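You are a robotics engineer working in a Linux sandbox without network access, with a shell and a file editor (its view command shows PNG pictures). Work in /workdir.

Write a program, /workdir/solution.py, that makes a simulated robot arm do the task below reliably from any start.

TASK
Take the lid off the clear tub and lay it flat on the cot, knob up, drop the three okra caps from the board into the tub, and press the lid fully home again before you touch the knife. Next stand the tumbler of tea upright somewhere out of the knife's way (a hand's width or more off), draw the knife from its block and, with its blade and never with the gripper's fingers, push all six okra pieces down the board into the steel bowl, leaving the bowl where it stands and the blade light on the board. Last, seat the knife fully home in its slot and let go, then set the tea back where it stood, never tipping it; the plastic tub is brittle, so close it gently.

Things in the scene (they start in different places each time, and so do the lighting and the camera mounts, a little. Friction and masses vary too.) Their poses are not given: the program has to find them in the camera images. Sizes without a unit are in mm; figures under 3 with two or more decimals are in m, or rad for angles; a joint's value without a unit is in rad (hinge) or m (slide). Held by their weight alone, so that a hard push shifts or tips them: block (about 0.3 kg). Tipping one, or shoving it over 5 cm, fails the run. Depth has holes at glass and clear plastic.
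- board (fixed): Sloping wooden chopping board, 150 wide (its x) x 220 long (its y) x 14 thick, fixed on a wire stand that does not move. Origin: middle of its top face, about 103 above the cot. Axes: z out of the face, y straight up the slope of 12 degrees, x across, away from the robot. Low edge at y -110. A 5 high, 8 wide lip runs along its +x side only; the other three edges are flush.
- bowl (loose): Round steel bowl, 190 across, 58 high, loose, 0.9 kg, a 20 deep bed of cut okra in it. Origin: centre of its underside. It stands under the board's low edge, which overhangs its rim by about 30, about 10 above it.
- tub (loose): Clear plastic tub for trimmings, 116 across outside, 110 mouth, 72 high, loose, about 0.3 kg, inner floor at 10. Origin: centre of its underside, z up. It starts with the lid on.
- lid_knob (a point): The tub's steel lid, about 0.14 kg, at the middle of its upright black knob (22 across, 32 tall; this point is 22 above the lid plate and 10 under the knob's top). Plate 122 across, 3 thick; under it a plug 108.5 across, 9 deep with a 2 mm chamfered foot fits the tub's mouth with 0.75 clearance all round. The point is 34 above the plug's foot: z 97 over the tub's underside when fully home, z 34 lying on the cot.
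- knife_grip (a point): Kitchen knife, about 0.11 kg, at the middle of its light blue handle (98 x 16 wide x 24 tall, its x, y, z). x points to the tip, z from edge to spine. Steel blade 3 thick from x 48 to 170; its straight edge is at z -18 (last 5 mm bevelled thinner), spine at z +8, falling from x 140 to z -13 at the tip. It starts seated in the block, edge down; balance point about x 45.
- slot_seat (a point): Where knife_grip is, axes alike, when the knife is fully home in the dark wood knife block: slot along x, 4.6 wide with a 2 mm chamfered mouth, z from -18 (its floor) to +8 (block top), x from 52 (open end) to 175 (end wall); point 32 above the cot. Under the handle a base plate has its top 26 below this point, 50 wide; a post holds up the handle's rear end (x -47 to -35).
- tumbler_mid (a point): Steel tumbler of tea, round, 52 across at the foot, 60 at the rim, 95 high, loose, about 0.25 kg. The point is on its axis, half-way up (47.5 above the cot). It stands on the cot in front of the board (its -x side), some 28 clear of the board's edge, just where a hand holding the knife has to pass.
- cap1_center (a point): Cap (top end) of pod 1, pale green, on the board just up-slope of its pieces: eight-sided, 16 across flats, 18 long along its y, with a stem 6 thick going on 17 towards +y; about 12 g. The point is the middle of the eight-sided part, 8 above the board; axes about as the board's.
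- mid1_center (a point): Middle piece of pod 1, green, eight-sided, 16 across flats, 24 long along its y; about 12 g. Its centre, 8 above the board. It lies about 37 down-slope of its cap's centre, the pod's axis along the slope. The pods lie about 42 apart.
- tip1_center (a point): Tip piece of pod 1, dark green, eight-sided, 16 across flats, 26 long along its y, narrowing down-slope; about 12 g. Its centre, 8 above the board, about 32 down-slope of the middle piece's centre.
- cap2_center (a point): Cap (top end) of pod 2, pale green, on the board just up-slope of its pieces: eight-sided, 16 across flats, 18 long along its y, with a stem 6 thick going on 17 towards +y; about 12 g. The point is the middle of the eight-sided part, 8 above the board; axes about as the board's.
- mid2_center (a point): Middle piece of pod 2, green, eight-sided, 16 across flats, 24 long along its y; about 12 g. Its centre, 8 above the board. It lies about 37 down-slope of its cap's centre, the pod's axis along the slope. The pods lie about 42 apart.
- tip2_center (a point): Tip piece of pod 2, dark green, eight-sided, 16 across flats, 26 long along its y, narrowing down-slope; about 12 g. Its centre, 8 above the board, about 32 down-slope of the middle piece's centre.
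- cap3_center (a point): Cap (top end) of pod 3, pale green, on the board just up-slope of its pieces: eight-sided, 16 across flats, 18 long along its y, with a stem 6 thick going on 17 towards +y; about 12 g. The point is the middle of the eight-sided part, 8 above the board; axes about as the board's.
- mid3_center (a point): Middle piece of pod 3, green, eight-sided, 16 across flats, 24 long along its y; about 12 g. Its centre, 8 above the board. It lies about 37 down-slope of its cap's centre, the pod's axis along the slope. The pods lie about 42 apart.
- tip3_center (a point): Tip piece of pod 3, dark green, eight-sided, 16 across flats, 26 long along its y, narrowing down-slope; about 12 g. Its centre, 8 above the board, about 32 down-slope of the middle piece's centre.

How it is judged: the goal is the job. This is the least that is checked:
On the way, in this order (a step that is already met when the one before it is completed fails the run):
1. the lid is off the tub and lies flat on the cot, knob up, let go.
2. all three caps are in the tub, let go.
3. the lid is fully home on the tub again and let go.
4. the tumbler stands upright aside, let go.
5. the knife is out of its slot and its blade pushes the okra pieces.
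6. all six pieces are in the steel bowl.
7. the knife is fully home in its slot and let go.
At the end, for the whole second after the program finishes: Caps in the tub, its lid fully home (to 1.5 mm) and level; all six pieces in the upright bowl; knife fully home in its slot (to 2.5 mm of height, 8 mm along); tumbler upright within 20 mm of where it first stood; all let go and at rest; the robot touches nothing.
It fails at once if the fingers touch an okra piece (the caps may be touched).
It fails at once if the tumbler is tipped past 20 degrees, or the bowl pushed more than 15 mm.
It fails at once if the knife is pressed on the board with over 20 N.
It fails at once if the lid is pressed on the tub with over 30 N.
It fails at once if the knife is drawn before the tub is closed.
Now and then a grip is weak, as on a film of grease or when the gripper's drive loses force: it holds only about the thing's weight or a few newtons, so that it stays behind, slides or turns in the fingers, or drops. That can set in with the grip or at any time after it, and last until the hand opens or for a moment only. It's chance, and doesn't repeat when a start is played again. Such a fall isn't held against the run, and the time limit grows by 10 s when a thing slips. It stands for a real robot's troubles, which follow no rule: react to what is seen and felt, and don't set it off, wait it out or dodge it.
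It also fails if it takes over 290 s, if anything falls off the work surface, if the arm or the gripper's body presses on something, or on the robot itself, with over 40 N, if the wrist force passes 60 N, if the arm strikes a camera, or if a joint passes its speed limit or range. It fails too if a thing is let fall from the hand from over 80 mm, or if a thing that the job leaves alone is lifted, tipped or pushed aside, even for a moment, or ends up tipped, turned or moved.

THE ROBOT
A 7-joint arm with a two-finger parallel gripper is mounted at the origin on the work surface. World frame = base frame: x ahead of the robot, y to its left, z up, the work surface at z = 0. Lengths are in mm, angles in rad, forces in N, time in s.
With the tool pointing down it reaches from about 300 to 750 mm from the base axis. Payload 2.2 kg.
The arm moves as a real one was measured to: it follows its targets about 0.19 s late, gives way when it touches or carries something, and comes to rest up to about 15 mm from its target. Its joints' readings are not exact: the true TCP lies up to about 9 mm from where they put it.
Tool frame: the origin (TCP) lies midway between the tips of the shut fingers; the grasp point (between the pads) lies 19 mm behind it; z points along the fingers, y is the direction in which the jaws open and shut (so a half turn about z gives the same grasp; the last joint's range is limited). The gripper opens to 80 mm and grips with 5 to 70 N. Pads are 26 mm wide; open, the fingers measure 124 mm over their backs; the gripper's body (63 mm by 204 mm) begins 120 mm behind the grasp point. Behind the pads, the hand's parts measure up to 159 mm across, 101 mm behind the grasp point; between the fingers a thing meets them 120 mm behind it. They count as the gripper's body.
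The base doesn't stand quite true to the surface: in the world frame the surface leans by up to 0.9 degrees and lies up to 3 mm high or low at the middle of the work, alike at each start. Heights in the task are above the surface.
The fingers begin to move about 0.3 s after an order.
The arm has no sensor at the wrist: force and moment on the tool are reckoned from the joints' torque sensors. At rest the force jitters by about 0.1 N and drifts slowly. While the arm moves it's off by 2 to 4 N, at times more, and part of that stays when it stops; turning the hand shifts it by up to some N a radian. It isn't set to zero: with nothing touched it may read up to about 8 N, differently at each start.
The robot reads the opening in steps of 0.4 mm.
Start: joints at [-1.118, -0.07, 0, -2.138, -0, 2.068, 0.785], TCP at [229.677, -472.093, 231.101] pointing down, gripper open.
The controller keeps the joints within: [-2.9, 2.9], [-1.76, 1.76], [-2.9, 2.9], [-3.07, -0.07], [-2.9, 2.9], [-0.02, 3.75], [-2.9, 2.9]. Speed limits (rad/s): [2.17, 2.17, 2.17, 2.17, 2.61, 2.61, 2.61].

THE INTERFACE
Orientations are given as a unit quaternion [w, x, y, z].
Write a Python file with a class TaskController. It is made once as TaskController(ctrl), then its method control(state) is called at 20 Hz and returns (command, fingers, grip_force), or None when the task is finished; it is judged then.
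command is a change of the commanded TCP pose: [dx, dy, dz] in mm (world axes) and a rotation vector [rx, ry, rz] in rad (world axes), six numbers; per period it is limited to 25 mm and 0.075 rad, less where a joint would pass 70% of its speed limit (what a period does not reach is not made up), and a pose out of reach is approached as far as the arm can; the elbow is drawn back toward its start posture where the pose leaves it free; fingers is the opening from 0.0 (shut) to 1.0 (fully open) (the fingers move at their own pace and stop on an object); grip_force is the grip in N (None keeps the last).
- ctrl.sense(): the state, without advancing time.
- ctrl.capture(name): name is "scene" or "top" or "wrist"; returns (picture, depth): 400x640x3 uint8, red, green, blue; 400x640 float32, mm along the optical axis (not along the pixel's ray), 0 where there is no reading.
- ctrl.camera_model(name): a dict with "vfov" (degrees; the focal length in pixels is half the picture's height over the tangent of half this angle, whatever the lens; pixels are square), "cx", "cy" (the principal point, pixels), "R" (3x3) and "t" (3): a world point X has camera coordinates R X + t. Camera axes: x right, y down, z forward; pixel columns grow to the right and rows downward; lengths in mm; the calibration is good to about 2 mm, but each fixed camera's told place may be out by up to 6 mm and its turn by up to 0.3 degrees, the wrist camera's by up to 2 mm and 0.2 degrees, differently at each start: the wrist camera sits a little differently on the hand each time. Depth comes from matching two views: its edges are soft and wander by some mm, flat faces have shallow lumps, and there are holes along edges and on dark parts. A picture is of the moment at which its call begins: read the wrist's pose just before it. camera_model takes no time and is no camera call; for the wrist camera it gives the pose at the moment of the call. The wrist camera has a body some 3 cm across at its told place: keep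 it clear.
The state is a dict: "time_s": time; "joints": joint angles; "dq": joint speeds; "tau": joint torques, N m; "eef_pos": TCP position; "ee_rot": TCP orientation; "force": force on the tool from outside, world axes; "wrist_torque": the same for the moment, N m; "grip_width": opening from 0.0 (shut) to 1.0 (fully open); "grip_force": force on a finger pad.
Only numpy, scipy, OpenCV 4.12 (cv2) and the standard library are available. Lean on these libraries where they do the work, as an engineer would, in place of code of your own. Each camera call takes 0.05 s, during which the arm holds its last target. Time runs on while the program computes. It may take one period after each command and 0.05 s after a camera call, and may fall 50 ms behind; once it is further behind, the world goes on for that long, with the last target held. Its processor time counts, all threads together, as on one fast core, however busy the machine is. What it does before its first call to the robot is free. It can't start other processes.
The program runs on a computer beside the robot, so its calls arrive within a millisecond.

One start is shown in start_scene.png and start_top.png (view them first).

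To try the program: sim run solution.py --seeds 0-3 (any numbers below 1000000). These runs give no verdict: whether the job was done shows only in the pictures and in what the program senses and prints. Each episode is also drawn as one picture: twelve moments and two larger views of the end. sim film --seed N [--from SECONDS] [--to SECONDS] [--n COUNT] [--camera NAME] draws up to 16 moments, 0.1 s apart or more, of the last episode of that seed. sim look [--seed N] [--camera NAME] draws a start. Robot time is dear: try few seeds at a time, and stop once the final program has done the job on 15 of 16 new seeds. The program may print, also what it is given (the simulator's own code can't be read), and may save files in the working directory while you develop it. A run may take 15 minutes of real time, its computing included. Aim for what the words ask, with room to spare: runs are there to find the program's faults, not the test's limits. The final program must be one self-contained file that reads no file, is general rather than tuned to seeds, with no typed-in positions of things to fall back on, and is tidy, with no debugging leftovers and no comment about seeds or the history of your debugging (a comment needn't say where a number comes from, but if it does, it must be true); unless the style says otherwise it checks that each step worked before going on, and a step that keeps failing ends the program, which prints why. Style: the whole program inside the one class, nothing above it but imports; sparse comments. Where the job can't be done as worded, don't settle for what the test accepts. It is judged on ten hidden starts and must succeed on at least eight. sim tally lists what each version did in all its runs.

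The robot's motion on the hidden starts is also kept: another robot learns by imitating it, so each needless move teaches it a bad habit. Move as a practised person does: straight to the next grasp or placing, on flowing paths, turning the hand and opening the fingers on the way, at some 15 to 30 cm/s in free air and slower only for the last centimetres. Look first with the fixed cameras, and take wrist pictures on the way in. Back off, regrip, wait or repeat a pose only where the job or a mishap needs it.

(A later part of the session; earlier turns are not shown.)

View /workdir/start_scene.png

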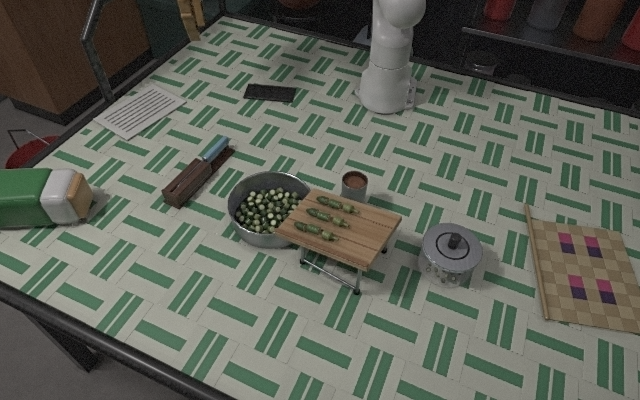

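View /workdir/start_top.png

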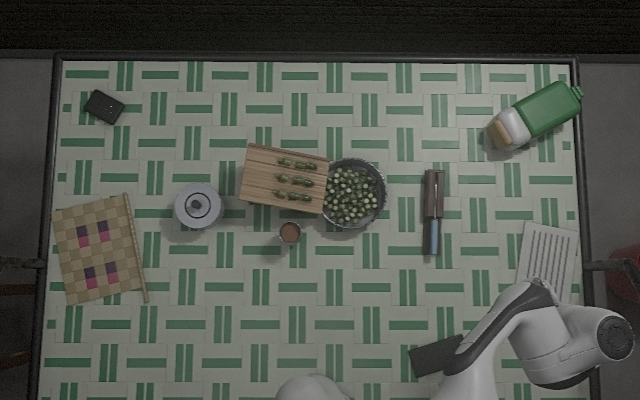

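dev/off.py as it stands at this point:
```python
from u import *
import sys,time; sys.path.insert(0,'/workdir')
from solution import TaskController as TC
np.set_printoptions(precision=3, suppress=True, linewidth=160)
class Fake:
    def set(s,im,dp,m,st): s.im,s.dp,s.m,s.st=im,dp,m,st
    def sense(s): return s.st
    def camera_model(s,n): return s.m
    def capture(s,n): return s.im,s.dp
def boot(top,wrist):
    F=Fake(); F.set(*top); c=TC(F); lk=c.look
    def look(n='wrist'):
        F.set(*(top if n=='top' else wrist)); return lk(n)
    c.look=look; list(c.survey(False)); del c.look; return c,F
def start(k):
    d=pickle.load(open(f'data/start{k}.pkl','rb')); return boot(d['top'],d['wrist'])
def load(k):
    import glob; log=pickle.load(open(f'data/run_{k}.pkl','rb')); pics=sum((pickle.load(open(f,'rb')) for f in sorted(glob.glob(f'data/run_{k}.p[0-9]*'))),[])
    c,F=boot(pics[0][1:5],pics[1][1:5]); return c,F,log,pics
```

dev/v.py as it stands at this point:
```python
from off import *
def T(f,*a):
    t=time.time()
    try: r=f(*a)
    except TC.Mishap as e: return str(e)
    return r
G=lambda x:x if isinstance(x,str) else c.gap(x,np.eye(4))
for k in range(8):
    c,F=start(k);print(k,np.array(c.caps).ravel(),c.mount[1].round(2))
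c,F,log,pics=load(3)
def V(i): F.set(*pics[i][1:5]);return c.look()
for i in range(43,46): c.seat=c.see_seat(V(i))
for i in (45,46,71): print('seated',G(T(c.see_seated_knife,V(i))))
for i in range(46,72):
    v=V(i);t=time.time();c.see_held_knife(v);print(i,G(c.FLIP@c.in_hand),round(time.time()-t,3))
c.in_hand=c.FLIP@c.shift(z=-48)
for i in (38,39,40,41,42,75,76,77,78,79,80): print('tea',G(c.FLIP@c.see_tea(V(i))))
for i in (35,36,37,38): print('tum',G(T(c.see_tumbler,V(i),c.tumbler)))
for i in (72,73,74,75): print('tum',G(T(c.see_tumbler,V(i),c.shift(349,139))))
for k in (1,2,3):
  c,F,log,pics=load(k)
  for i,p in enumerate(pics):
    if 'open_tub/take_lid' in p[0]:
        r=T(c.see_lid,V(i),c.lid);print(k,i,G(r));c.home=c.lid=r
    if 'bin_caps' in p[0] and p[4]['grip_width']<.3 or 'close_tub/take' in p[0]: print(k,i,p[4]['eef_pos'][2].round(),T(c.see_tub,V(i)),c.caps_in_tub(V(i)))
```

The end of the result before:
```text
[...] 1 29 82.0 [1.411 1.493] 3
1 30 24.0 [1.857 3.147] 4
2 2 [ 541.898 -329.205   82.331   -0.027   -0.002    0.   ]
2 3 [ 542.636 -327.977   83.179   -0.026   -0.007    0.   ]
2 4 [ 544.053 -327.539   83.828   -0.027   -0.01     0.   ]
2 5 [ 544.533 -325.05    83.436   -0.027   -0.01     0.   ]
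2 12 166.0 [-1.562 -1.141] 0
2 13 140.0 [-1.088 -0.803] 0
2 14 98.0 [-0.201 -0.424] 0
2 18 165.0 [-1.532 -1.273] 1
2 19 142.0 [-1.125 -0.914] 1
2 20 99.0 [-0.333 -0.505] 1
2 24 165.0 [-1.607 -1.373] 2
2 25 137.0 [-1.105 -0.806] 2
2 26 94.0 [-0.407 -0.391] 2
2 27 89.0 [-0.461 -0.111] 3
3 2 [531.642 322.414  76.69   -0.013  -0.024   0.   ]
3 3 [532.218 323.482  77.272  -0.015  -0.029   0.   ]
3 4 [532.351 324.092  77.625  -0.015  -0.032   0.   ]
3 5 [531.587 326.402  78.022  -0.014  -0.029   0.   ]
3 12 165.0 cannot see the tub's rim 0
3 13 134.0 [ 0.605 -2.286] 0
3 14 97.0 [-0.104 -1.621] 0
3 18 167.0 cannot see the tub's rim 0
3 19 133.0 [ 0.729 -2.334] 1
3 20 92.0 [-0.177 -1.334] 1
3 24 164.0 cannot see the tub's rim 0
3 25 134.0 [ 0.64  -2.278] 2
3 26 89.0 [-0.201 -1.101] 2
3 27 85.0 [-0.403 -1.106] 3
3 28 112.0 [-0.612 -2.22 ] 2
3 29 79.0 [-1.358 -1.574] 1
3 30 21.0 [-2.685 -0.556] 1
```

```bash
cd /workdir; cat > dev/v.py <<'E'
from off import *
from scipy.optimize import least_squares
def V(i): F.set(*pics[i][1:5]);return c.look()
oc=TC.circle
def circ(s,p,r,cen,*a):
    ce=oc(s,p,r,cen,*a); f=least_squares(lambda x:np.linalg.norm(p[:,:2]-x[:2],axis=1)-x[2],[*ce,r],loss='cauchy',f_scale=a[0]).x; print('   free',(f[:2]-ce),f[2].round(2),len(p)); return ce
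TC.circle=circ
for k in (1,2,3):
  c,F,log,pics=load(k)
  for i in (3,4,5): c.home=c.lid=c.see_lid(V(i),c.lid)
  for i in (13,14): c.see_tub(V(i))
  print()
E
python3 dev/v.py
```

```text
   free [ 0.092 -0.237] 32.71 72
   free [-0.062 -0.073] 32.73 82
   free [ 0.001 -0.434] 32.61 49
   free [-0.056  0.468] 58.5 557
   free [-0.053  0.468] 58.45 815

   free [ 0.253 -0.562] 32.46 65
   free [-0.612 -0.342] 32.38 81
   free [-0.112 -0.827] 32.32 51
   free [-0.007  0.056] 58.08 539
   free [-0.006 -0.042] 58.02 860

   free [ 0.142 -0.42 ] 32.62 63
   free [-0.069 -0.239] 32.67 79
   free [ 0.115 -0.352] 32.55 52
   free [-0.211  0.249] 58.34 531
   free [-0.388  0.514] 58.6 819
```

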